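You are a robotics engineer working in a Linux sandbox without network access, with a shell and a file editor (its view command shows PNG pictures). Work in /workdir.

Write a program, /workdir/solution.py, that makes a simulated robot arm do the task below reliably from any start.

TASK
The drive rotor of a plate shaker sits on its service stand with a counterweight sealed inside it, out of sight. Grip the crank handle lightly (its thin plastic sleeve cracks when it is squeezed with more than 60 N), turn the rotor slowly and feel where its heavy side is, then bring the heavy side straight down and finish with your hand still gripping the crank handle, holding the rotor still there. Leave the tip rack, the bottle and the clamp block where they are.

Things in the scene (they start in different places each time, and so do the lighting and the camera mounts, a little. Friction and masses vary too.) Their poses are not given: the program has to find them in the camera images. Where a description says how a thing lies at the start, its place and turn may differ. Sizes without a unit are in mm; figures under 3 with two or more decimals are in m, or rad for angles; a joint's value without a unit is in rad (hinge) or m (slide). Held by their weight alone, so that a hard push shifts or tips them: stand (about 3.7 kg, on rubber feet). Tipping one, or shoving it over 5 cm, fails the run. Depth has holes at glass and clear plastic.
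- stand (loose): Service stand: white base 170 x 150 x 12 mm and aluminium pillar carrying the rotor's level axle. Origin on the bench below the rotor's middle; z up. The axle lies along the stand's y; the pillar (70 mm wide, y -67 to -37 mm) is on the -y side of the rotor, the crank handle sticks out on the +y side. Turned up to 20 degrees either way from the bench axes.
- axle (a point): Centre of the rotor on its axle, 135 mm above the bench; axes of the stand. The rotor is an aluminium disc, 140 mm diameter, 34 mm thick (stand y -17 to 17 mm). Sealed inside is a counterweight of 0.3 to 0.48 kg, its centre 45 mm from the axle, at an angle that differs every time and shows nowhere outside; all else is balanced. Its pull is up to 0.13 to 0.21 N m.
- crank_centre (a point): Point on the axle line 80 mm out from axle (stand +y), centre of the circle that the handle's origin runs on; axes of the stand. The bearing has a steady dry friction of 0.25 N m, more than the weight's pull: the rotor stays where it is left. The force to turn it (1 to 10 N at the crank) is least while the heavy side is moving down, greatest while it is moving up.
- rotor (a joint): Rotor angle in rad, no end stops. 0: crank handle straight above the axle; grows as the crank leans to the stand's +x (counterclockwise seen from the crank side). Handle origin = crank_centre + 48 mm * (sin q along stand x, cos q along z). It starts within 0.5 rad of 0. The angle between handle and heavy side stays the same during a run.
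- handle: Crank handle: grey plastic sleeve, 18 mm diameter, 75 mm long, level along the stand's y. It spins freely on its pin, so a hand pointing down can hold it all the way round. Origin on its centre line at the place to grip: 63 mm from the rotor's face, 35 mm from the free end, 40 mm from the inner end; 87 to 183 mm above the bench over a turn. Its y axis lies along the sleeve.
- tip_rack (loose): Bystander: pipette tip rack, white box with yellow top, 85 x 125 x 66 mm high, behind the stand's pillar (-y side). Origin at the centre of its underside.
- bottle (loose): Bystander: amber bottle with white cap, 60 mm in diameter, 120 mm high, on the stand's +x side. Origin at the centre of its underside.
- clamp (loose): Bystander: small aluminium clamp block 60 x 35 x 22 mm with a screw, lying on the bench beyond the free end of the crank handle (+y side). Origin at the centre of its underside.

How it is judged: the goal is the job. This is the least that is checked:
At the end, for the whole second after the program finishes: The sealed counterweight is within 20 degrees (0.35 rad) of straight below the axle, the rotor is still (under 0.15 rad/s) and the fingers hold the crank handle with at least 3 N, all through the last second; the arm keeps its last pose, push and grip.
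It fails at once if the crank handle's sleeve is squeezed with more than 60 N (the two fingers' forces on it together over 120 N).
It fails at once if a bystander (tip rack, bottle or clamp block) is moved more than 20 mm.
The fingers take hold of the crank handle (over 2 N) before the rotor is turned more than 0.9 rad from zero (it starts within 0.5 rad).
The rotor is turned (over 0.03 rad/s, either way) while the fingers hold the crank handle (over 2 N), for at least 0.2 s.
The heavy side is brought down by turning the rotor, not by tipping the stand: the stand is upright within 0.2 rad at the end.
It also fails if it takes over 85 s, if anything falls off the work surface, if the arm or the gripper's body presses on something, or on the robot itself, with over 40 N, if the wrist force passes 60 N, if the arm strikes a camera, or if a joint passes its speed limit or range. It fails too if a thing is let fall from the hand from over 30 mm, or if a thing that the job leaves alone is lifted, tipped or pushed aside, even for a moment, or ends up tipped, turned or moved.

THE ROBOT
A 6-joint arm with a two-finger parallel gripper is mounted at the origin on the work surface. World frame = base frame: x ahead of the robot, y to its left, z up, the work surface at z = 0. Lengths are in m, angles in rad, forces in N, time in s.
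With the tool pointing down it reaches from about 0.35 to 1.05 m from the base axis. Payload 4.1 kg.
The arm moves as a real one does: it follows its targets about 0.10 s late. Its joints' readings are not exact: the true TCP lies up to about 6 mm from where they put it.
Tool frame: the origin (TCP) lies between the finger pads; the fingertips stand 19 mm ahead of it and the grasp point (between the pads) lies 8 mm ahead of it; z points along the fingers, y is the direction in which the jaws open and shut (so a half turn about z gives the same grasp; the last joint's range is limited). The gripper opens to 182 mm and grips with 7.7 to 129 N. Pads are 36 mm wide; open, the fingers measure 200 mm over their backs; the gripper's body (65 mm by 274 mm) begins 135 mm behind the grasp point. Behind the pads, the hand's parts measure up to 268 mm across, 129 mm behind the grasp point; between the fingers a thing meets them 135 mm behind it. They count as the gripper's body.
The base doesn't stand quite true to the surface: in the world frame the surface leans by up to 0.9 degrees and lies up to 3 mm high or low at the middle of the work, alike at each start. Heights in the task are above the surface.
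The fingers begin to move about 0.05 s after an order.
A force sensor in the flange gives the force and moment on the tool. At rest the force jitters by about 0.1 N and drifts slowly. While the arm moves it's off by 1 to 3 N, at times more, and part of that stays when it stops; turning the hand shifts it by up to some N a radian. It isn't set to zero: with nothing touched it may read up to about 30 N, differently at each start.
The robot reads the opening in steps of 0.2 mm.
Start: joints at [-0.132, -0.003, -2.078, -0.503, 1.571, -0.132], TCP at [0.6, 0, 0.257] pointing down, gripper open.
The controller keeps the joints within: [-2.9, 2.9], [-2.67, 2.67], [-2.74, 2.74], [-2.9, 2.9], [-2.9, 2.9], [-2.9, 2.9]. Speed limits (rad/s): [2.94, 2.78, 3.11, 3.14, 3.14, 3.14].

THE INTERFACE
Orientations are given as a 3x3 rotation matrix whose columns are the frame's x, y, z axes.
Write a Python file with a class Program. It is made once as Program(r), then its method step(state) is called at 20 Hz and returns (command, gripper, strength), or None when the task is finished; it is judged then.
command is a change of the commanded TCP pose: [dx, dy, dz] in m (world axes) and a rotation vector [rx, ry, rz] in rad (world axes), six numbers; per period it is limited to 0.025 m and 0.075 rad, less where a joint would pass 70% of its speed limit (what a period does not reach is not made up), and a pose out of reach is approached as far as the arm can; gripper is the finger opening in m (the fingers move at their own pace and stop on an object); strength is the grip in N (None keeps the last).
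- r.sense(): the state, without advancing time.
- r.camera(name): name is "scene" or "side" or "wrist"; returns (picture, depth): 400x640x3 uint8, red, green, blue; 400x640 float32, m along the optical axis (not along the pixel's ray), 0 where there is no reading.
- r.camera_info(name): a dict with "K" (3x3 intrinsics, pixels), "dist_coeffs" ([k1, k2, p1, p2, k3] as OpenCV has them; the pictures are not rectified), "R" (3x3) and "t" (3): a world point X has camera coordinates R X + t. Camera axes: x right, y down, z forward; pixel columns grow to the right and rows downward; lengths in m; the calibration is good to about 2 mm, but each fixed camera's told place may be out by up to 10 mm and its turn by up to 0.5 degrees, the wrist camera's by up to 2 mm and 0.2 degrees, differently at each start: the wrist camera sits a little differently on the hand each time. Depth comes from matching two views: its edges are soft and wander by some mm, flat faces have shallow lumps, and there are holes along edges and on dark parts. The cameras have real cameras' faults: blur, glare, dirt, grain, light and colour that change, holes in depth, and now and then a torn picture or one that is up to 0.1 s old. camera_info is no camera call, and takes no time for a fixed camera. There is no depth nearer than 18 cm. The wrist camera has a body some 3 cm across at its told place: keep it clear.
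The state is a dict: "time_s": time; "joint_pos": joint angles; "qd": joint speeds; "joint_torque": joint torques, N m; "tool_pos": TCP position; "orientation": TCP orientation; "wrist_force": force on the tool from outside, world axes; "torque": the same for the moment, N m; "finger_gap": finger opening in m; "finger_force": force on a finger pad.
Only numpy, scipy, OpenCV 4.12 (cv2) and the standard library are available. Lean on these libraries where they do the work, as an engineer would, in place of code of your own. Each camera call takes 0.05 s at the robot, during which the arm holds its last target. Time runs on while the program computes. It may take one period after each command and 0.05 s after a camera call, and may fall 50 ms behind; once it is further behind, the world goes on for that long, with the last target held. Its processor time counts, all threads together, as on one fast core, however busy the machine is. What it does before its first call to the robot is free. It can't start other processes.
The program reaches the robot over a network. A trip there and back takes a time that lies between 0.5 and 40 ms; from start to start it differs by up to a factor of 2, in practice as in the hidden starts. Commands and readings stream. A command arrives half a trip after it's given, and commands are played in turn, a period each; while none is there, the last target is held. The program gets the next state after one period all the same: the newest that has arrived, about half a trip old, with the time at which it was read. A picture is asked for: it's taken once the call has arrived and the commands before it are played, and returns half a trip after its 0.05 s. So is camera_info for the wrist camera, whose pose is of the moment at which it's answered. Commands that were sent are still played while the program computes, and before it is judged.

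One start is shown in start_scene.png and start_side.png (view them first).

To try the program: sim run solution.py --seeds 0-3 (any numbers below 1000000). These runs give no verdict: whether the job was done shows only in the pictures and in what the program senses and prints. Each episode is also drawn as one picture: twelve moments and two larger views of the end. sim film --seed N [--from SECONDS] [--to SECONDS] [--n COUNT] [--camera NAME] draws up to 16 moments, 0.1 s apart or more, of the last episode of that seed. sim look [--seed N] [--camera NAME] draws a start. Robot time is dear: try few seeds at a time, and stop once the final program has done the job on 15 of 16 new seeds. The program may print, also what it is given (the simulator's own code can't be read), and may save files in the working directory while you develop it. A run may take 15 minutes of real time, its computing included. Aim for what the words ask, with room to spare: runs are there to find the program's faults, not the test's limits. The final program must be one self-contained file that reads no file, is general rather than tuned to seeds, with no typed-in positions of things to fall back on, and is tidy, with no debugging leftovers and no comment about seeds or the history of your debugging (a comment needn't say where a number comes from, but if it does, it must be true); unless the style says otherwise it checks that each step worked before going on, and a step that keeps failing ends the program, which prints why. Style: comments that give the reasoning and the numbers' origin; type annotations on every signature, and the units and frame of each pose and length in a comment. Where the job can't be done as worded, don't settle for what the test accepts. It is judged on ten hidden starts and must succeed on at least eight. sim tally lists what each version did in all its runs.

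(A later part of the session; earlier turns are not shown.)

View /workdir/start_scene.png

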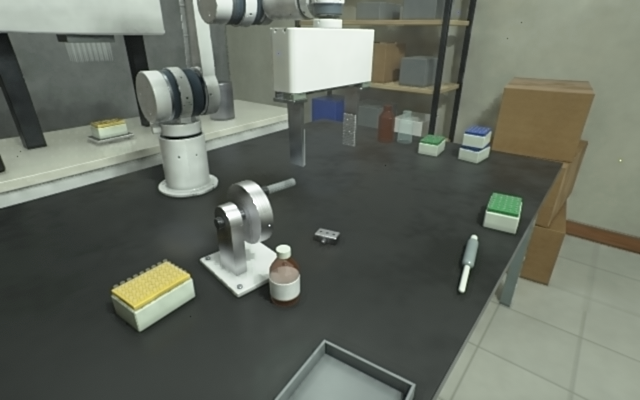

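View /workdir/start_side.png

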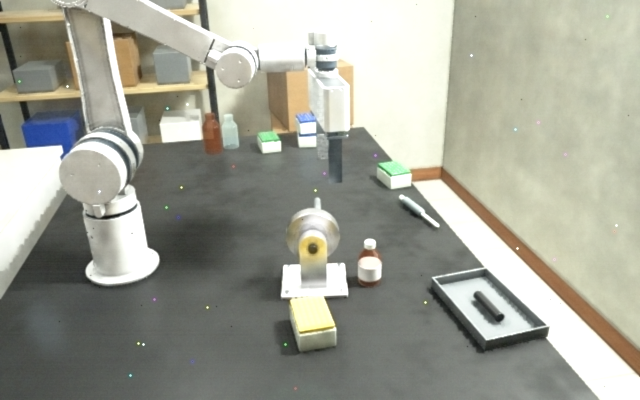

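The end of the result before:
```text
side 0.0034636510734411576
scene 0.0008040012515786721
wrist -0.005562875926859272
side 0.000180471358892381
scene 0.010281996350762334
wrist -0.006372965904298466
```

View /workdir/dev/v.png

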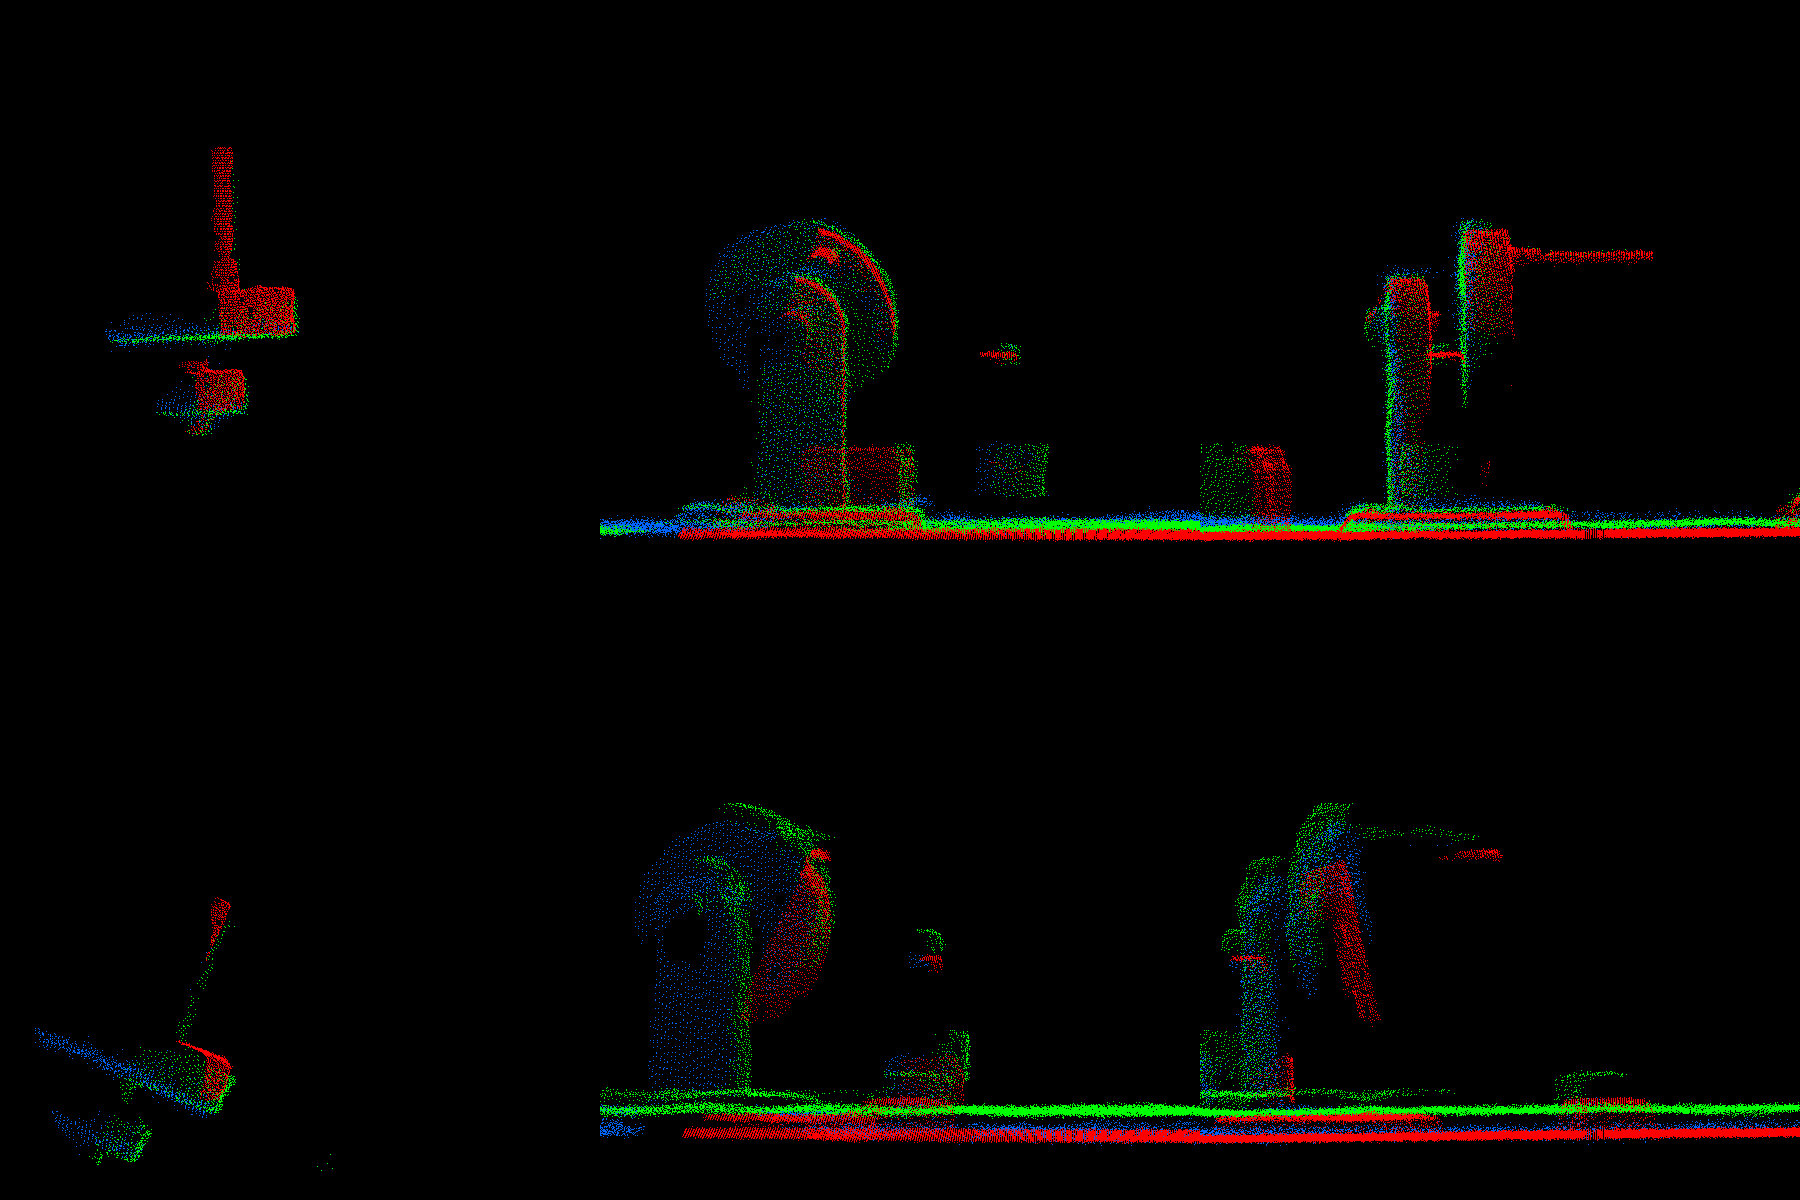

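```bash
cd /workdir; cat > dev/core.py <<'E'
from __future__ import annotations
from dataclasses import dataclass
import cv2
import numpy as np
from scipy import ndimage
from scipy.optimize import least_squares
from scipy.spatial.transform import Rotation
DT=.05
UP=np.array([0,0,1.])
AXLE_HEIGHT=.135; DISC_RADIUS=.07; DISC_HALF=.017; CRANK=.048; GRIP_OUT=.08; SLEEVE_RADIUS=.009
class Failure(Exception): pass
def stand_axes(yaw): return Rotation.from_euler('z',yaw).as_matrix()
def point_cloud(depth,info):
    kernel=np.ones((3,3),np.uint8)
    smooth=(depth>0)&(cv2.morphologyEx(depth,cv2.MORPH_GRADIENT,kernel)<0.02)
    v,u=np.nonzero(smooth)
    pts=cv2.rgbd.depthTo3d if 0 else None
    xy=cv2.undistortPoints(np.c_[u,v].astype('f4')[:,None],info['K'],info['dist_coeffs'])[:,0]
    return (np.c_[xy,np.ones(len(u))]*depth[v,u][:,None]-info['t'])@info['R']
def prism(a,b):
    return np.hypot(np.maximum(a,0),np.maximum(b,0))+np.minimum(np.maximum(a,b),0)
def part_distances(p,P):
    x,y,z=((P-p[:3])@stand_axes(p[3])).T
    disc=prism(np.hypot(x,z)-.07,abs(y)-.017)
    pillar=prism(np.hypot(x,np.maximum(z,0))-.035,abs(y+.052)-.015)
    handle=prism(np.hypot(x-CRANK*np.sin(p[4]),z-CRANK*np.cos(p[4]))-.009,abs(y-.0775)-.0375)
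    return np.array([disc,pillar,handle])
def fit(p,P,scale):
    return least_squares(lambda p:part_distances(p,P).min(0),p,loss='cauchy',f_scale=scale,x_scale=[1,1,1,15,20],max_nfev=30)
def thin(P,n): return P[::max(1,len(P)//n)]
def coarse(P):
    rr=np.hypot(P[:,0],P[:,1])
    P=P[(rr>.3)&(rr<1.05)&(P[:,0]>.25)&(abs(P[:,2])<.3)]
    bench=np.median(P[:,2])
    h=P[:,2]-bench
    T=P[(h>.14)&(h<.22)]
    cell=np.floor((T[:,:2]-T[:,:2].min(0))/.02).astype(int)
    g=np.zeros(cell.max(0)+1,bool); g[tuple(cell.T)]=True
    lab,n=ndimage.label(ndimage.binary_dilation(g),np.ones((3,3))); l=lab[tuple(cell.T)]
    best=None
    for k in np.argsort(-np.bincount(l))[:3]:
        if (l==k).sum()<50: continue
        c=np.median(T[l==k],0)
        Q=thin(P[(np.linalg.norm(P[:,:2]-c[:2],axis=1)<.16)&(h>.125)&(h<.22)],500)
        for yaw in(-.25,.25):
            s=fit([c[0],c[1]+.02,bench+.135,yaw,0],Q,.005)
            sc=np.mean(abs(s.fun)<.005)
            if best is None or sc>best[0]: best=sc,s.x
    return best
def fine(P,p):
    L=(P-p[:3])@stand_axes(p[3])
    Q=thin(P[(abs(L[:,0])<.09)&(L[:,1]>-.09)&(L[:,1]<.14)&(L[:,2]>-.005)&(L[:,2]<.09)],2500)
    L=(Q-p[:3])@stand_axes(p[3]); H=L[L[:,1]>.055]
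    p=p.copy(); p[4]=np.arcsin(np.clip(np.median(H[:,0])/CRANK,-.6,.6))
    s=fit(p,Q,.005); s=fit(s.x,Q,.0015)
    return np.mean(abs(s.fun)<.003),s.x
E
cat > dev/t.py <<'E'
import pickle,glob,sys,time; sys.path.insert(0,'dev')
from core import *
for f in sorted(glob.glob('dev/probe_*.pkl')):
  for D in pickle.load(open(f,'rb')):
    for n in ['scene','side']:
        (im,de),i=D[n]; t=time.time(); print(n,coarse(point_cloud(de,i)),time.time()-t)
E
python3 dev/t.py
cat > dev/prog.py <<'E'
import pickle,time
class Program:
    def __init__(s,r):
        s.r=r; s.log=[]; s.pics=[]; s.tag='start'; s.g=s.run(); s.gap=.182; s.N=25; s.meta={}
        s.ang=0; s.c=np.zeros(3)
    def step(s,st):
        s.st=st
        o=next(s.g,None)
        s.log.append(dict(st,tag=s.tag,cmd=s.pos.copy(),ang=s.ang,c=s.c.copy()))
        if o is None: pickle.dump((s.log,s.pics,s.meta),open('dev/log_%s.pkl'%s.name,'wb'))
        return o
    def send(s,pos,R=None):
        d=pos-s.pos; s.pos=pos.copy(); rv=np.zeros(3)
        if R is not None: rv=Rotation.from_matrix(R@s.R.T).as_rotvec(); s.R=R
        return np.r_[d,rv],s.gap,s.N
    def hold(s,T):
        F=[]
        for i in range(round(T/DT)):
            yield s.send(s.pos); F.append(s.st['wrist_force'])
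        return np.mean(F,0)
    def move(s,pos,R=None,v=.15):
        p0,R0=s.pos,s.R; rv=Rotation.from_matrix((R0 if R is None else R)@R0.T).as_rotvec()
        n=int(max(np.linalg.norm(pos-p0)/v,np.linalg.norm(rv)/.7,.3)/DT)
        for k in range(1,n+1):
            u=.5-.5*np.cos(np.pi*k/n)
            yield s.send(p0+u*(pos-p0),Rotation.from_rotvec(u*rv).as_matrix()@R0)
    def look(s,n):
        im,de=s.r.camera(n); i=s.r.camera_info(n); s.pics.append((n,im,de,i,s.st)); return point_cloud(de,i)
    def turn(s,to,w,adapt):
        v=0
        while abs(to-s.ang)>1e-4:
            e=to-s.ang; v=min(v+1.*DT,w,np.sqrt(2*1.*abs(e))); s.ang+=np.sign(e)*min(v*DT,abs(e))
            if adapt:
                d=(s.st['tool_pos']-s.c)@s.A; q=np.arctan2(d[0],d[2]); rad=s.A@[np.sin(q),0,np.cos(q)]
                F=s.st['wrist_force']-s.bias
                if np.linalg.norm(F)>35: print('force',F); return
                s.c=s.c+(rad*(F@rad)+s.A[:,1]*(F@s.A[:,1]))*1e-4*DT
            yield s.send(s.c+CRANK*s.A@[np.sin(s.ang),0,np.cos(s.ang)])
    def run(s):
        s.pos=np.array(s.st['tool_pos']); s.R=np.array(s.st['orientation'])
        s.name='%d'%(abs(s.st['wrist_force'][2])*1e4); print(s.name)
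        yield from s.move(s.pos+[0,0,.06])
        sc,p=coarse(s.look('scene')); print(sc,p)
        def hand(A): return np.c_[A[:,1],A[:,0],-UP]
        A=stand_axes(p[3]); s.tag='view'
        yield from s.move(p[:3]+A@[0,.02,.135],hand(A)); yield from s.hold(.5)
        for i in range(2):
            sc,p1=fine(s.look('wrist'),p); print(sc,p1)
        p=p1; A=s.A=stand_axes(p[3])
        s.gap=.07
        yield from s.move(p[:3]+A@[0,.08,.135+.04],hand(A)); yield from s.hold(.5)
        s.look('wrist')
        s.c=p[:3]+A@[0,.08,.15]; s.ang=q0=p[4]
        yield from s.move(s.c+CRANK*A@[np.sin(q0),0,np.cos(q0)]); s.tag='dry0'; yield from s.hold(1)
        s.tag='dry+'; yield from s.turn(q0+2*np.pi,.7,False); s.tag='dry1'; yield from s.hold(1)
        s.tag='dry-'; yield from s.turn(q0,.7,False); s.tag='dry2'; yield from s.hold(1)
        s.tag='down'
        s.c=p[:3]+A@[0,.08,.005]
        yield from s.move(s.c+CRANK*A@[np.sin(q0),0,np.cos(q0)],v=.08); yield from s.hold(.5)
        s.look('wrist')
        s.tag='tare'; s.bias=yield from s.hold(.6)
        s.tag='close'
        for g in np.linspace(.07,.0,30):
            s.gap=g; yield s.send(s.pos)
        yield from s.hold(1); print(s.st['finger_gap'],s.st['finger_force'],s.st['wrist_force']-s.bias)
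        s.look('wrist')
        s.meta=dict(A=A,p=p,bias=s.bias)
        s.tag='turn+'; yield from s.turn(q0+2*np.pi+1,.5,True); s.tag='h1'; yield from s.hold(1)
        s.tag='turn-'; yield from s.turn(q0,.5,True); s.tag='h2'; yield from s.hold(1)
        s.look('wrist')
        s.gap=.05; s.tag='rel'; yield from s.hold(1.5)
E
cat dev/core.py dev/prog.py > dev/p1.py
```

```text
scene (np.float64(0.9541547277936963), array([ 0.47743283, -0.05862051,  0.13335239,  0.0300185 ,  0.48329578])) 0.0811457633972168
side (np.float64(0.8697916666666666), array([ 0.48613424, -0.05725308,  0.13223684,  0.03523503,  0.        ])) 0.04443788528442383
scene (np.float64(0.9510086455331412), array([ 0.47758012, -0.05851293,  0.13268516,  0.02210932,  0.55566087])) 0.055500030517578125
side (np.float64(0.8716577540106952), array([ 0.48667285, -0.0559548 ,  0.13383014,  0.05668152,  0.        ])) 0.04869532585144043
scene (np.float64(0.5377176015473888), array([ 0.46220319, -0.15335072,  0.14541143, -0.0436012 ,  0.54149913])) 0.059984683990478516
side (np.float64(0.9157733537519143), array([ 0.43859159, -0.14868427,  0.12727038, -0.4449568 ,  0.2774032 ])) 0.04223489761352539
scene (np.float64(0.930635838150289), array([ 0.43624978, -0.15068387,  0.14422911, -0.43017292,  0.3725915 ])) 0.052832603454589844
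side (np.float64(0.9225908372827805), array([ 0.43749431, -0.14769473,  0.12866364, -0.43794136,  0.32589238])) 0.0457913875579834
```

```bash
cd /workdir; python3 - <<'E'
s=open('dev/core.py').read()
s=s.replace("for yaw in(-.25,.25):","for yaw,dy in[(a,b) for a in(-.4,0,.4) for b in (0,.03)]:").replace("c[1]+.02","c[1]+dy")
open('dev/core.py','w').write(s)
E
python3 dev/t.py; cat dev/core.py dev/prog.py > dev/p1.py; sim run dev/p1.py --seeds 1-2
```

```text
scene (np.float64(0.9541547277936963), array([ 0.47743694, -0.0586197 ,  0.13334619,  0.0299384 ,  0.61086772])) 0.14865779876708984
side (np.float64(0.8697916666666666), array([ 0.4861259 , -0.05724391,  0.13226926,  0.03508463,  0.        ])) 0.11508369445800781
scene (np.float64(0.9510086455331412), array([ 0.47758015, -0.05851292,  0.13268514,  0.02210899,  0.55565275])) 0.11971855163574219
side (np.float64(0.8716577540106952), array([ 0.48667314, -0.05595478,  0.13383032,  0.05668144,  0.        ])) 0.10505986213684082
scene (np.float64(0.8684719535783365), array([ 0.43704871, -0.14954993,  0.14451406, -0.4273777 , -2.52616469])) 0.11567378044128418
side (np.float64(0.9142419601837672), array([ 0.43858007, -0.14867883,  0.12723422, -0.44472363,  9.48061093])) 0.11337876319885254
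scene (np.float64(0.8689788053949904), array([ 0.43687628, -0.1496313 ,  0.14418982, -0.43658186, -2.53441874])) 0.10752272605895996
side (np.float64(0.9225908372827805), array([ 0.43747534, -0.14768617,  0.12859219, -0.43741264,  9.47401719])) 0.10551142692565918
seed 1: ran (67.93 s, 0.29 s of it while the program computed)
  peaks (forces smoothed over 0.04 s; joint_speed as a share of its limit): {'wrist_N': 26.39, 'joint_speed': 0.34}
  printed:
    43408
    0.9340659340659341 [ 0.60541718  0.03635326  0.12993317  0.20584386 -0.11732658]
    0.944810829573065 [ 0.59885457  0.04140722  0.12959141  0.21691481 -0.33828401]
    0.9440298507462687 [ 0.59900044  0.04117987  0.12966396  0.21663731 -0.33934921]
    0.017575999999999998 24.999151825904846 [-6.94533167 -0.93651037  0.17231533]
seed 2: ran (67.89 s, 0.36 s of it while the program computed)
  peaks (forces smoothed over 0.04 s; joint_speed as a share of its limit): {'wrist_N': 28.5, 'joint_speed': 0.38}
  printed:
    144822
    0.9559659090909091 [ 0.47745922 -0.05810252  0.13285156  0.0270673   0.52267472]
    0.941027496382055 [ 0.4789031  -0.05974391  0.12829834  0.0247986   0.44400694]
    0.9384559359067735 [ 0.47885099 -0.05982518  0.12831927  0.02249036  0.44279011]
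    0.017575999999999998 24.989755153656006 [ 1.53220555e+00 -4.02400312e-04 -2.00850903e+00]
seed 1 drawn, picture: /workdir/pics/film_5_1.png
seed 2 drawn, picture: /workdir/pics/film_5_2.png
2 run
```

```bash
cd /workdir; cat > dev/plot.py <<'E'
import numpy as np,cv2
def panel(t,Y,title,W=1700,H=230,marks=()):
    I=np.full((H,W,3),255,'u1'); Y=np.array(Y).reshape(len(t),-1); lo,hi=Y.min(),Y.max(); t=np.array(t)
    X=lambda t:(50+(t-t0)/(t1-t0)*(W-60)); t0,t1=t.min(),t.max()
    y=lambda v:H-10-(v-lo)/(hi-lo+1e-12)*(H-30)
    for v in list(np.linspace(lo,hi,5))+[0]:
        cv2.line(I,(50,int(y(v))),(W,int(y(v))),(215,215,215) if v else (120,120,120)); cv2.putText(I,'%.3g'%v,(0,int(y(v))),0,.4,(0,0,0))
    for tt,m in marks:
        cv2.line(I,(int(X(tt)),0),(int(X(tt)),H),(200,200,200)); cv2.putText(I,m,(int(X(tt)),H-2),0,.35,(0,0,0))
    for k,c in zip(range(Y.shape[1]),[(0,0,255),(0,160,0),(255,0,0),(0,0,0),(200,0,200),(0,180,200)]):
        cv2.polylines(I,[np.c_[X(t),y(Y[:,k])].astype('i4')],False,c)
    cv2.putText(I,title,(60,14),0,.5,(0,0,0)); return I
E
cat > dev/a.py <<'E'
import pickle,sys; sys.path.insert(0,'dev')
from plot import *
for nm in sys.argv[1:]:
    log,pics,m=pickle.load(open('dev/log_%s.pkl'%nm,'rb'))
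    log=[l for l in log if l['tag'] not in('start','view')]
    g=lambda k:np.array([l[k] for l in log]); t=g('time_s'); A=m['A']; tag=g('tag')
    mk=[(t[i],tag[i]) for i in range(len(t)) if tag[i]!=tag[i-1]]
    F=(g('wrist_force')-m['bias'])@A; M=g('torque'); M=(M-M[tag=='tare'].mean(0))@A
    d=(g('tool_pos')-g('c'))@A; q=np.arctan2(d[:,0],d[:,2])
    Ft=F[:,0]*np.cos(q)-F[:,2]*np.sin(q); Fr=F[:,0]*np.sin(q)+F[:,2]*np.cos(q)
    air=t<t[tag=='close'][0]
    c=(g('c')-g('c')[tag=='tare'][0])@A*1e3; c[air]=0
    P=[panel(t,np.where(air[:,None]|(tag=='rel')[:,None],F,0).clip(-4,4),'F air',marks=mk),panel(t,F,'F',marks=mk),panel(t,M,'M',marks=mk),panel(t,np.c_[Ft,Fr],'Ft Fr',marks=mk),panel(t,c,'c',marks=mk),panel(t,np.c_[(np.hypot(d[:,0],d[:,2])-.048).clip(-.003,.003)*1e3,q,g('finger_force')/10],'rad err, q, ff',marks=mk)]
    cv2.imwrite('dev/a_%s.png'%nm,np.vstack(P))
    W=[p[1][...,::-1] for p in pics if p[0]=='wrist'][1:]
    cv2.imwrite('dev/w_%s.png'%nm,np.vstack([np.hstack(W[:2]),np.hstack(W[2:4])]))
E
python3 dev/a.py 43408 144822
```

View /workdir/dev/a_43408.png

View /workdir/dev/a_144822.png

View /workdir/dev/w_43408.png

View /workdir/pics/film_5_1.png

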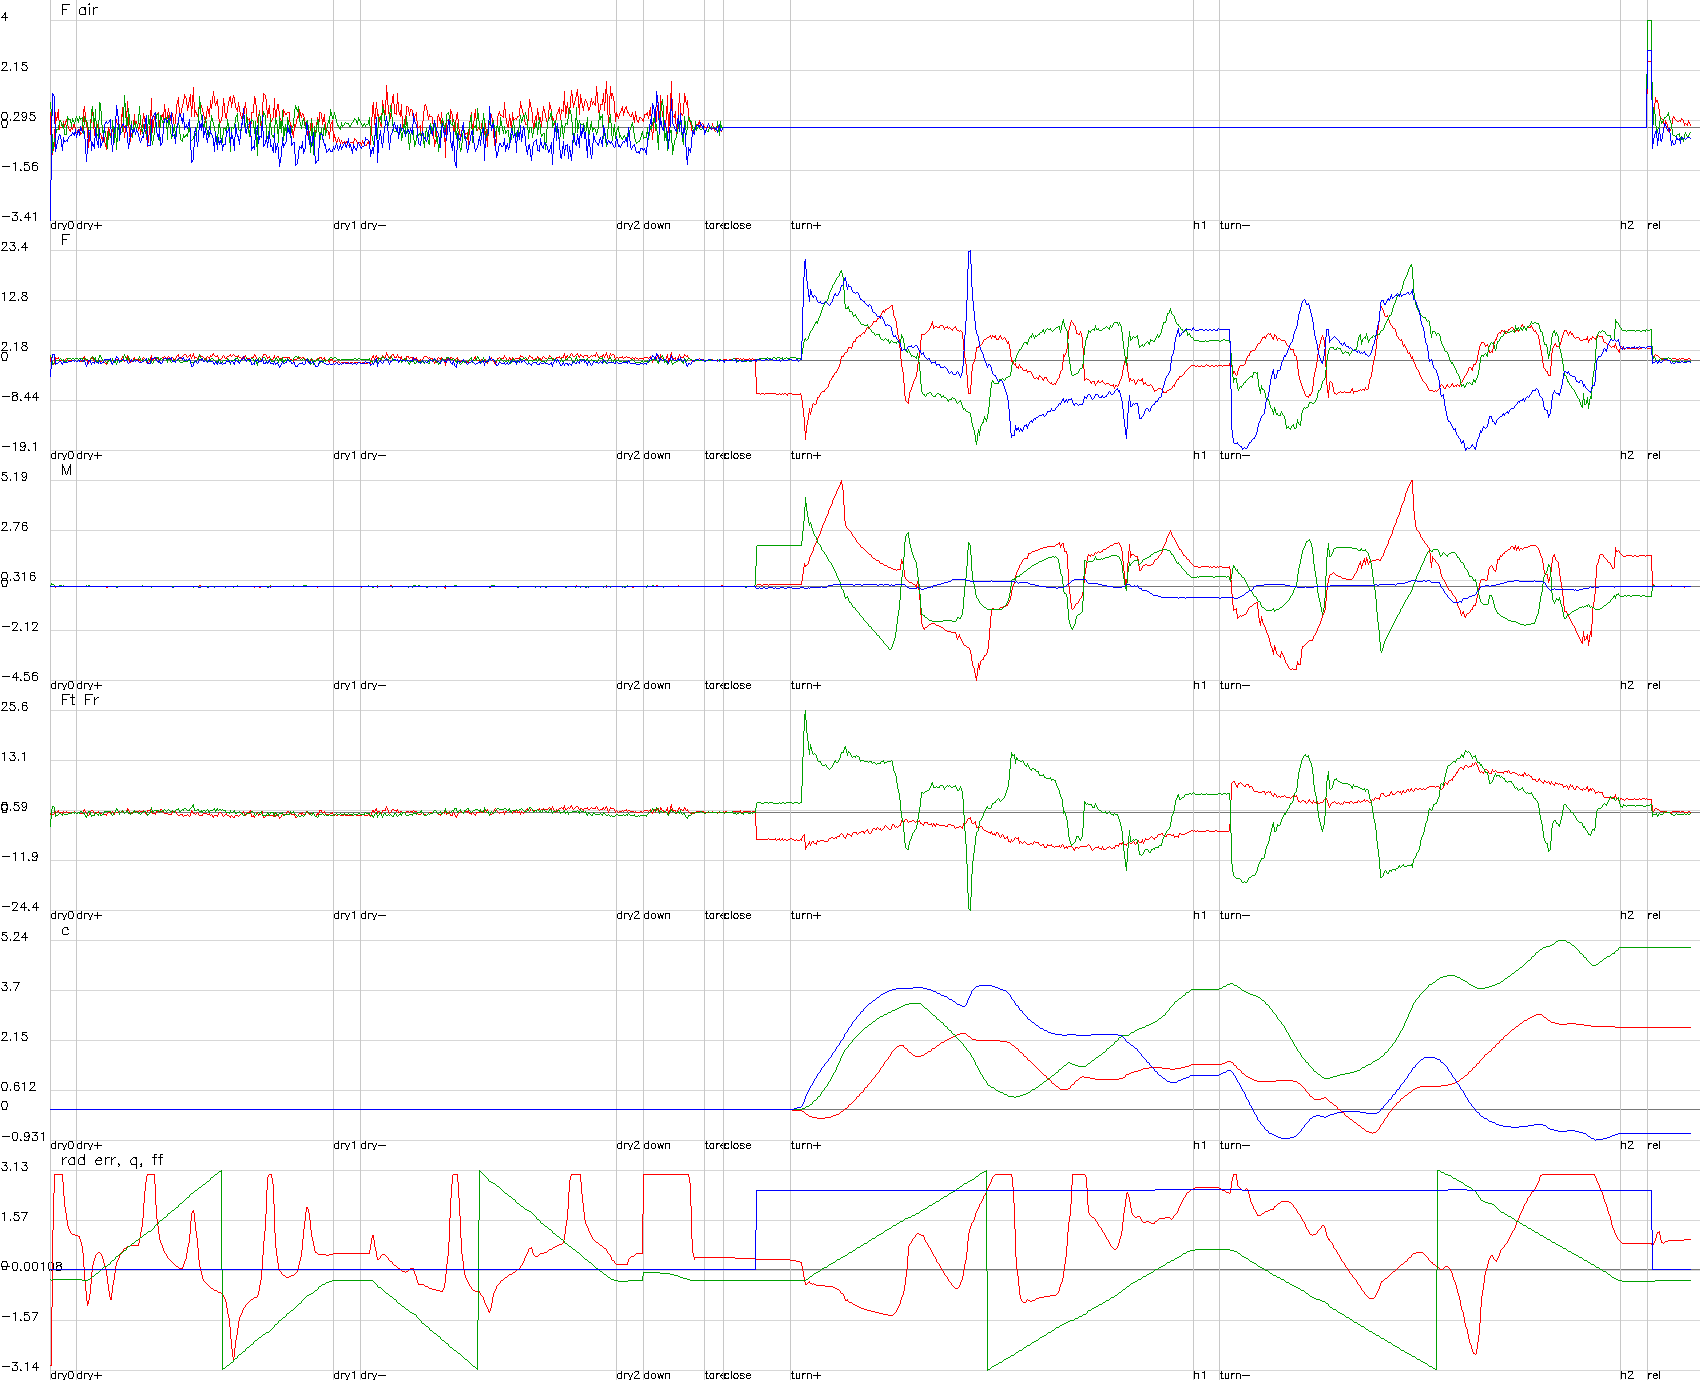

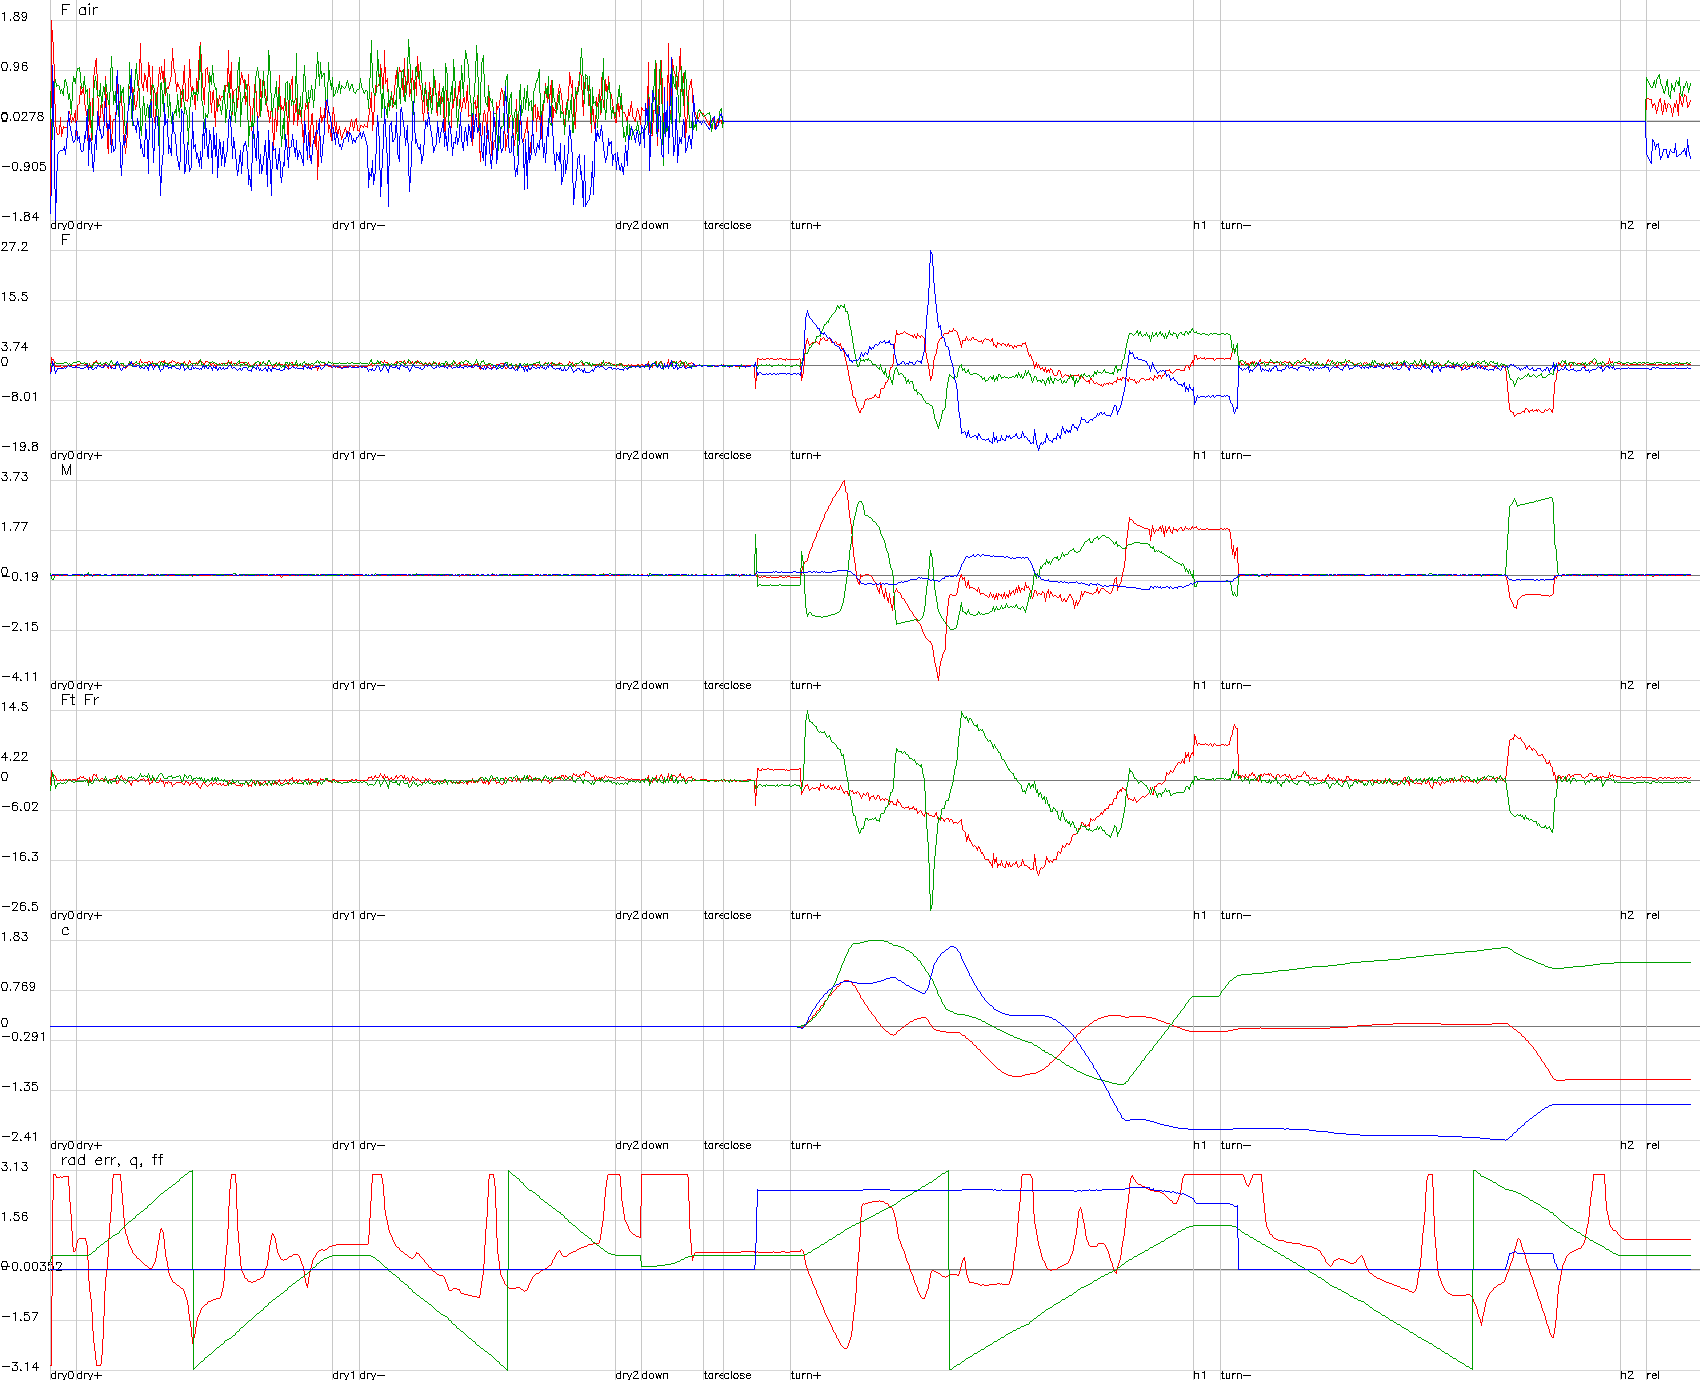

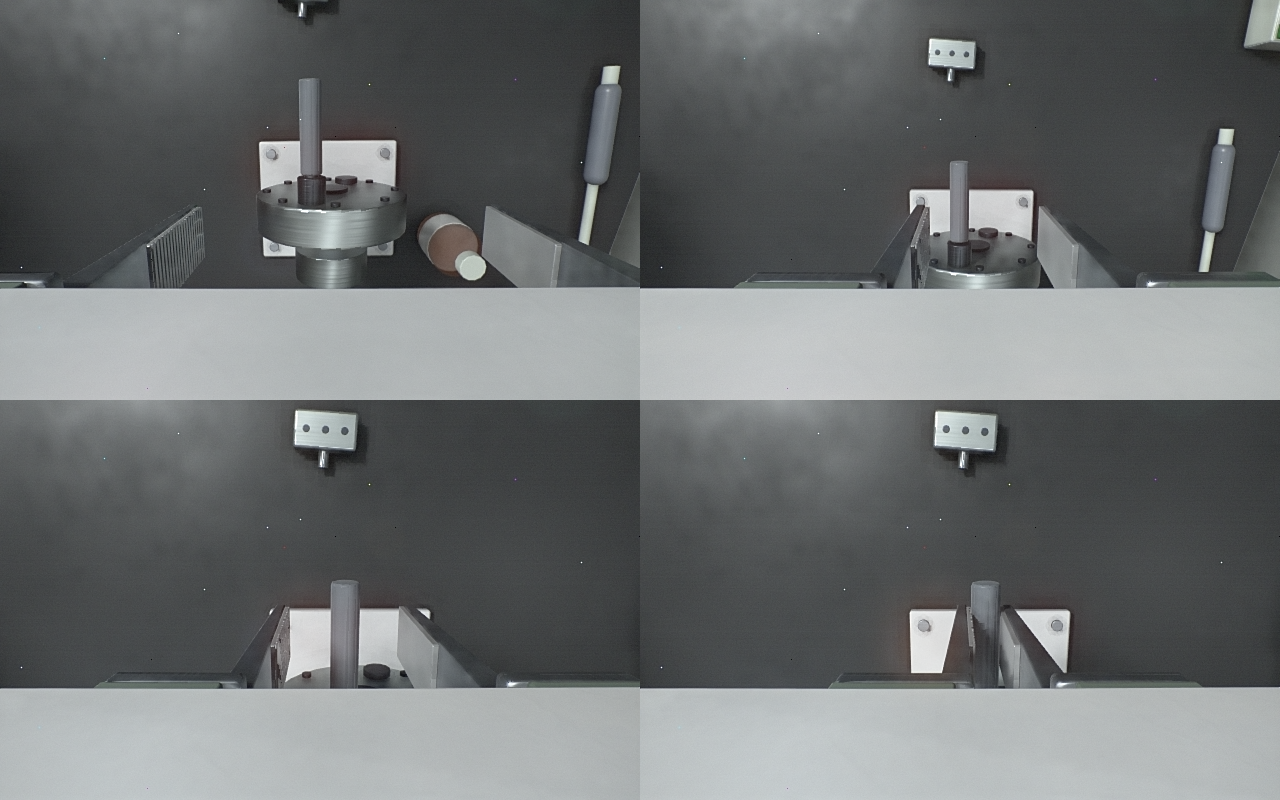

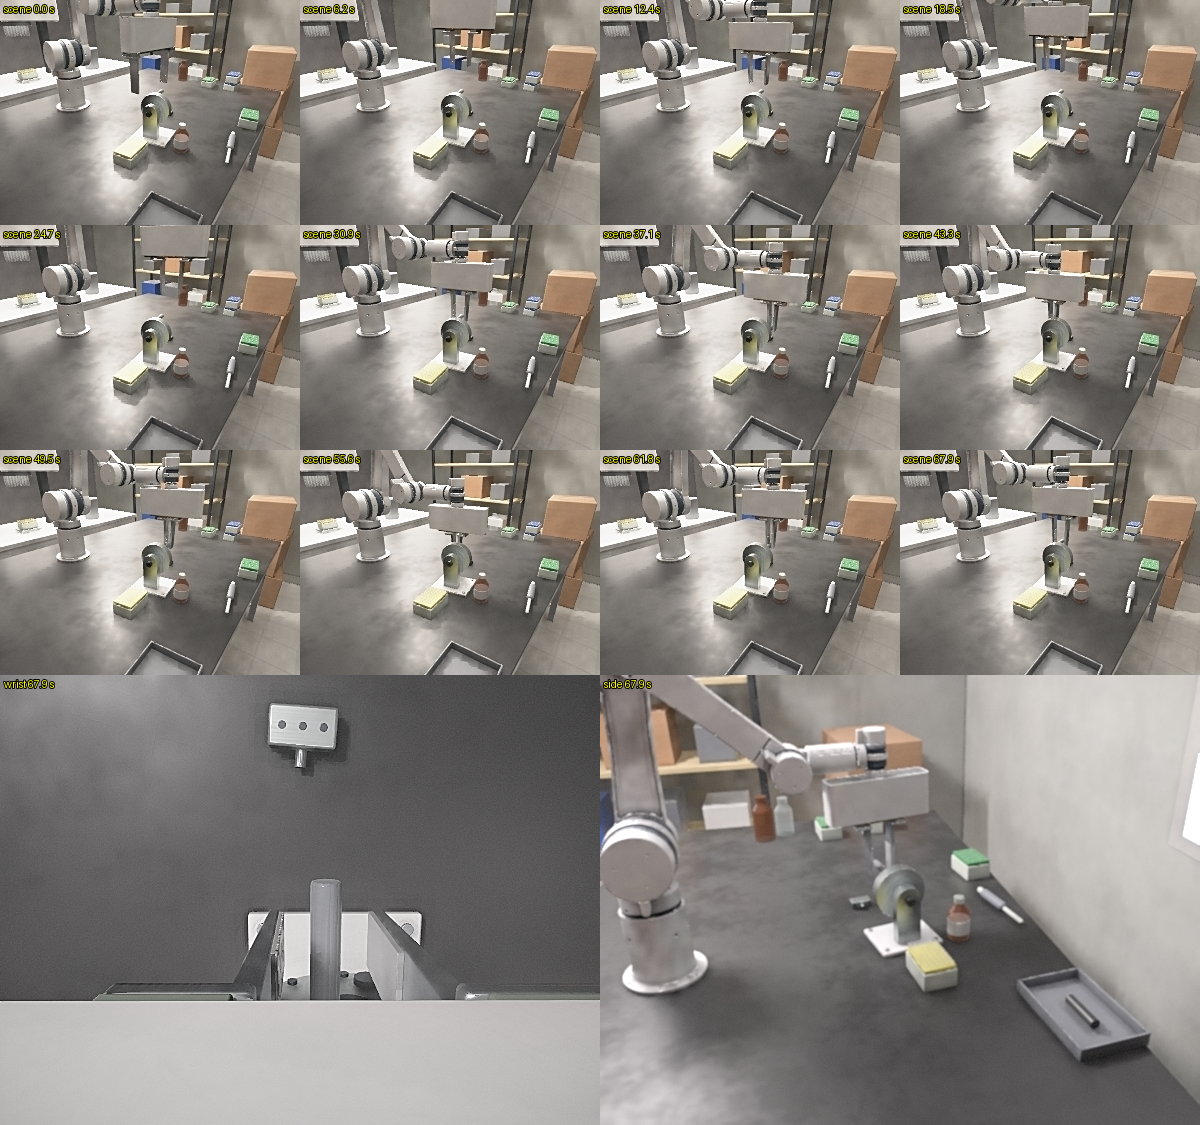

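```bash
cd /workdir; sim film --seed 2 --from 31 --to 50 --n 12 --camera side; cat > dev/b.py <<'E'
import pickle,sys; sys.path.insert(0,'dev')
from plot import *
from scipy.spatial.transform import Rotation as Ro
for nm in sys.argv[1:]:
    log,pics,m=pickle.load(open('dev/log_%s.pkl'%nm,'rb'))
    log=[l for l in log if l['tag'] in('dry+','dry1','dry-','dry2','down','tare','close','turn+')]
    g=lambda k:np.array([l[k] for l in log]); t=g('time_s'); A=m['A']; tag=g('tag')
    mk=[(t[i],tag[i]) for i in range(len(t)) if tag[i]!=tag[i-1]]
    e=(g('tool_pos')[3:]-g('cmd')[:-3])@A*1e3
    Rc=np.c_[A[:,1],A[:,0],[0,0,-1]]
    rv=Ro.from_matrix(g('orientation')@Rc.T).as_rotvec()@A*1e3
    F=(g('wrist_force')-m['bias'])@A
    T=g('joint_torque');T=T-T.mean(0)
    P=[panel(t[3:],e,'pos err',marks=mk),panel(t,rv,'rot err',marks=mk),panel(t,g('qd')[:,:3].clip(-.15,.15),'qd123',marks=mk),panel(t,g('qd')[:,3:].clip(-.15,.15),'qd456',marks=mk),panel(t,T,'tau',marks=mk),panel(t,F,'F',marks=mk)]
    cv2.imwrite('dev/b_%s.png'%nm,np.vstack(P))
    print(np.diff(t)[:20])
E
python3 dev/b.py 43408 144822; ls pics
```

View /workdir/dev/b_144822.png

```text
picture: /workdir/pics/part_0_2.png
[0.05 0.05 0.05 0.05 0.05 0.05 0.05 0.05 0.05 0.05 0.05 0.05 0.05 0.05
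 0.05 0.05 0.05 0.05 0.05 0.05]
[0.05 0.05 0.05 0.05 0.05 0.05 0.05 0.05 0.05 0.05 0.05 0.05 0.05 0.05
 0.05 0.05 0.05 0.05 0.05 0.05]
film_3_0.png
film_3_1.png
film_3_2.png
film_5_1.png
film_5_2.png
part_0_2.png
```

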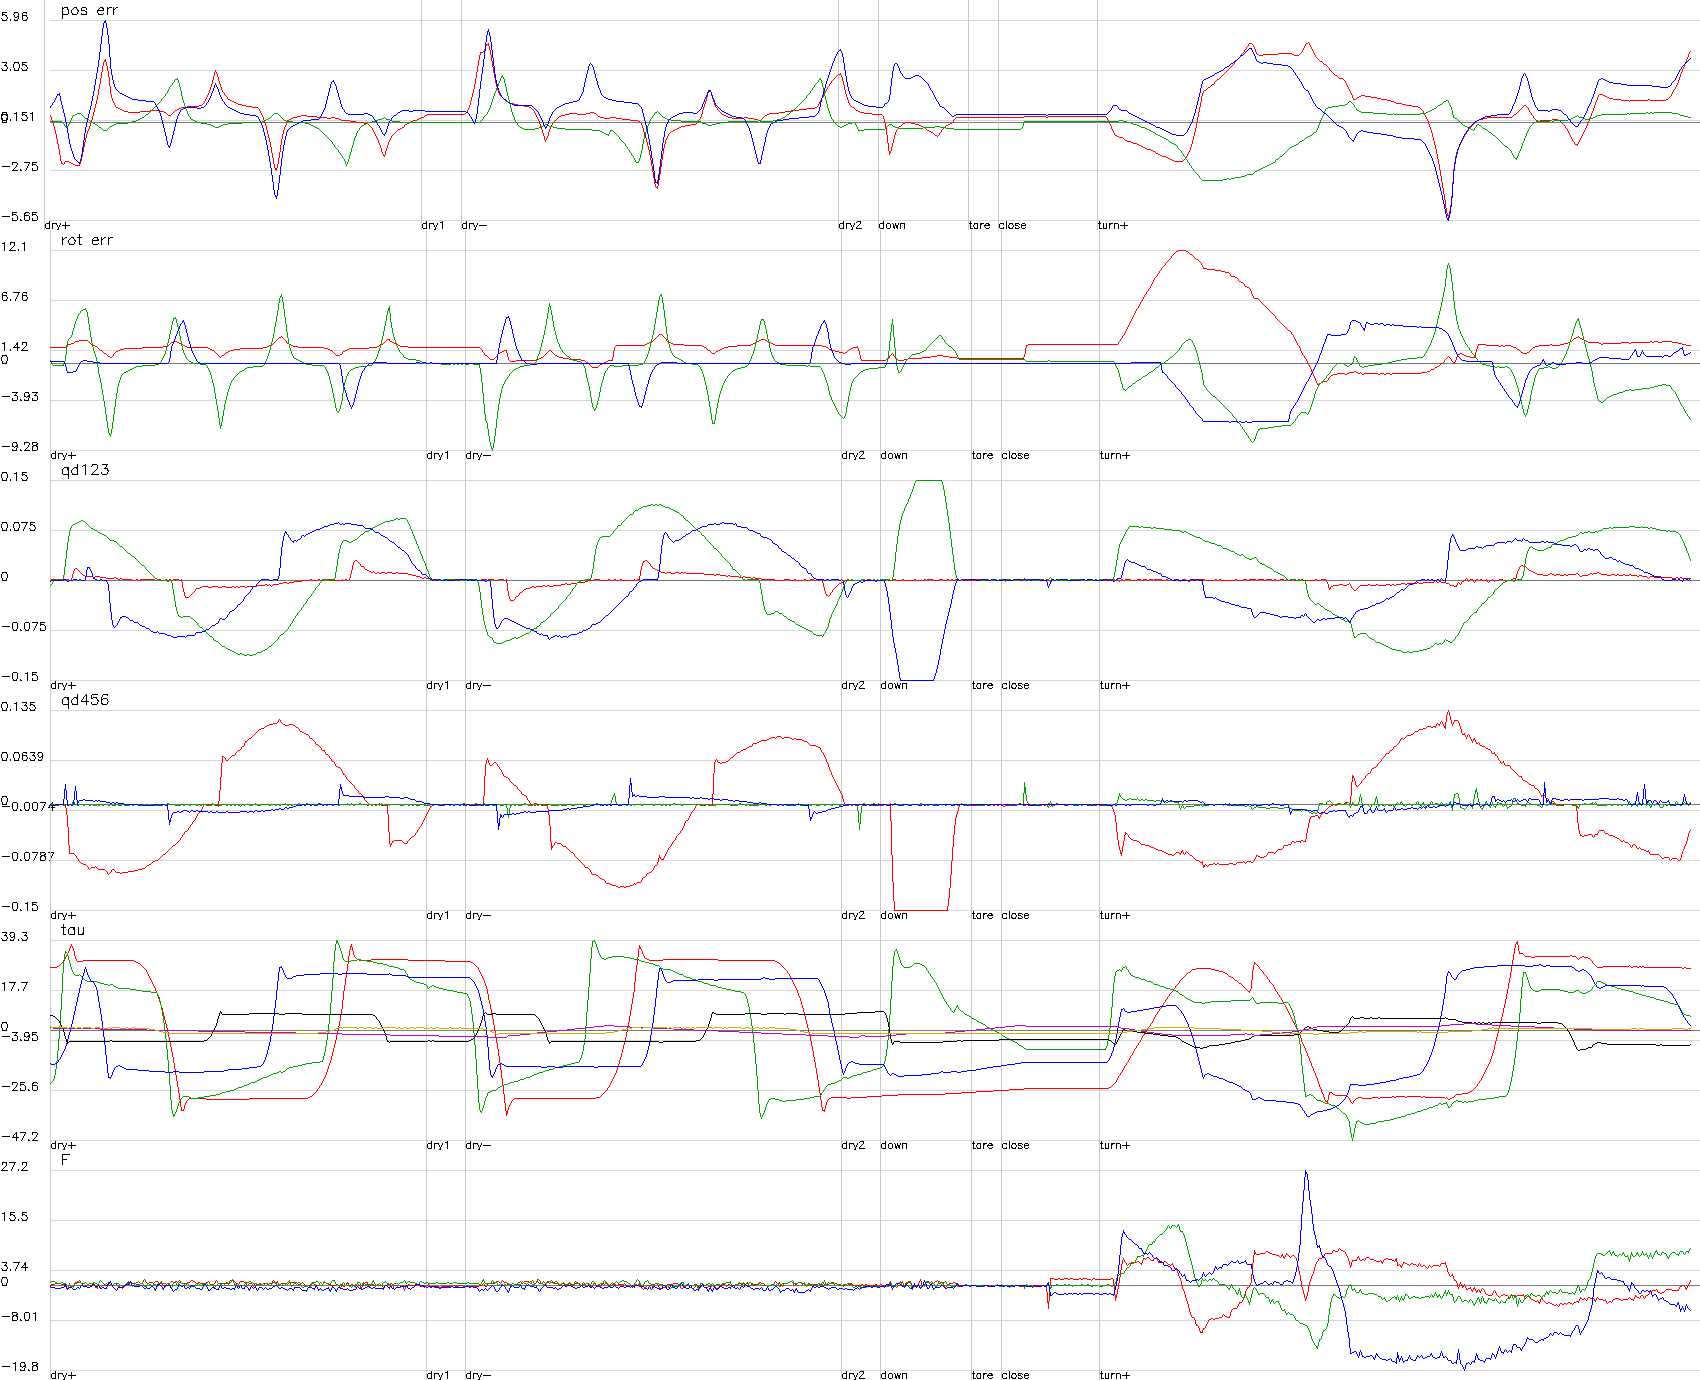

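View /workdir/pics/part_0_2.png

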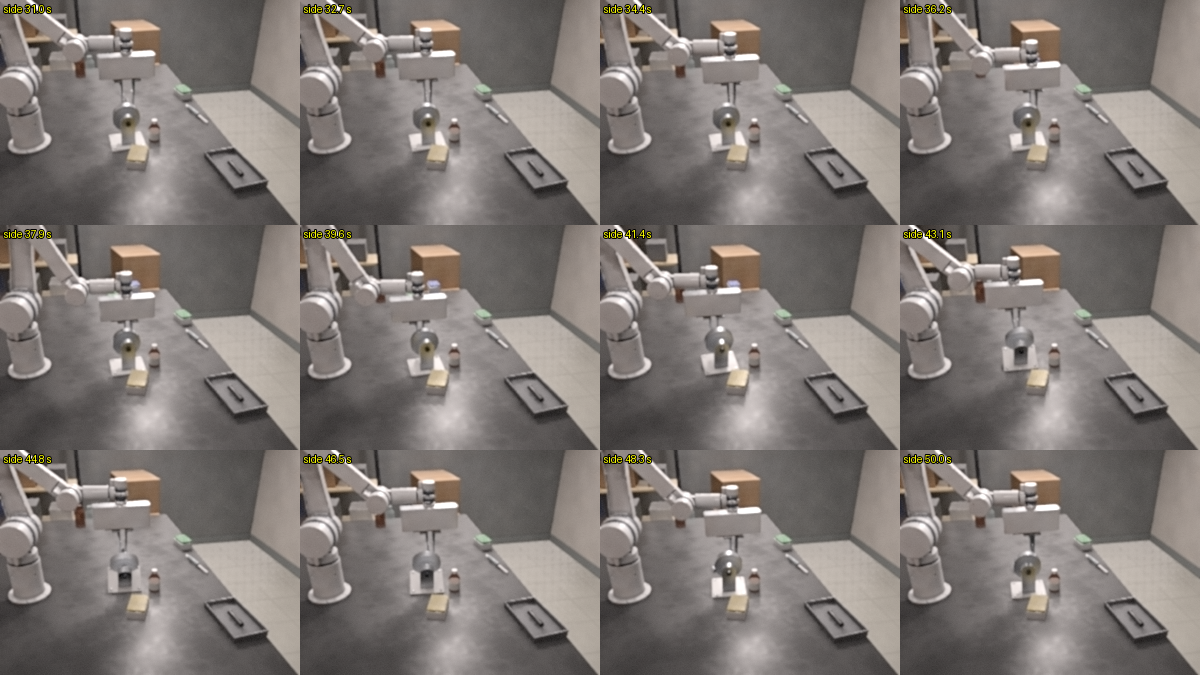

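```bash
cd /workdir; cat > dev/kin.py <<'E'
import pickle,numpy as np
from scipy.spatial.transform import Rotation as Ro
from scipy.optimize import least_squares
np.set_printoptions(precision=5,suppress=True,linewidth=150)
L=sum([pickle.load(open('dev/log_%s.pkl'%n,'rb'))[0] for n in('43408','144822')],[])[::5]
Q=np.array([l['joint_pos'] for l in L]);P=np.array([l['tool_pos'] for l in L]);R=np.array([l['orientation'] for l in L])
print(Q.min(0),Q.max(0))
import itertools
res=[]
for s in itertools.product([1,-1],repeat=5):
  for k in range(4):
    pit=s[0]*Q[:,1]+s[1]*Q[:,2]+s[2]*Q[:,3]+k*np.pi/2
    M=Ro.from_euler('z',Q[:,0])*Ro.from_euler('y',pit)*Ro.from_euler('x',s[3]*(Q[:,4]-np.pi/2))*Ro.from_euler('z',s[4]*Q[:,5])
    D=M.inv()*Ro.from_matrix(R); m=D.mean(); res.append(((D*m.inv()).magnitude().std(),s,k,m.as_rotvec()))
res.sort(key=lambda r:r[0])
for r in res[:5]: print(r)
_,s,k,_=res[0]
loc=Ro.from_euler('z',-Q[:,0]).apply(P); tz=Ro.from_euler('z',-Q[:,0]).apply(R[:,:,2])
a=s[0]*Q[:,1]; b=a+s[1]*Q[:,2]; c=b+s[2]*Q[:,3]
def f(p):
    o=np.array([p[0],p[1],p[2]])+Ro.from_euler('y',a).apply([p[3],0,p[4]])+Ro.from_euler('y',b).apply([p[5],0,p[6]])+Ro.from_euler('y',c+k*np.pi/2).apply([p[7],0,0])+tz*p[8]
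    return (o-loc).ravel()
r=least_squares(f,np.zeros(9)); print(r.x,np.std(r.fun)); print(a[0],b[0],c[0])
E
python3 dev/kin.py
```

```text
[-0.24581 -0.48137 -2.62101 -1.08467  1.56294 -1.84362] [ 0.08769  0.31844 -1.92403 -0.23679  1.58643 -0.1315 ]
(np.float64(1.2191776021833003e-16), (1, -1, 1, -1, 1), 1, array([0.     , 0.     , 3.14159]))
(np.float64(1.6627718573566276e-16), (1, -1, 1, 1, -1), 3, array([-3.14159, -0.     ,  0.     ]))
(np.float64(0.004997363985123976), (-1, 1, -1, 1, -1), 1, array([ 3.14157,  0.     , -0.00013]))
(np.float64(0.004997363985123992), (-1, 1, -1, -1, 1), 3, array([ 0.00013, -0.00004,  3.14159]))
(np.float64(0.00529667048102162), (1, -1, 1, -1, -1), 3, array([3.14103, 0.     , 0.00604]))
[-0.       0.0787   0.31158  0.       0.44826 -0.       0.42654 -0.22274  0.29654] 1.1151841862789298e-16
-0.0029524289231022786 2.07540348367732 1.5722385703257613
```

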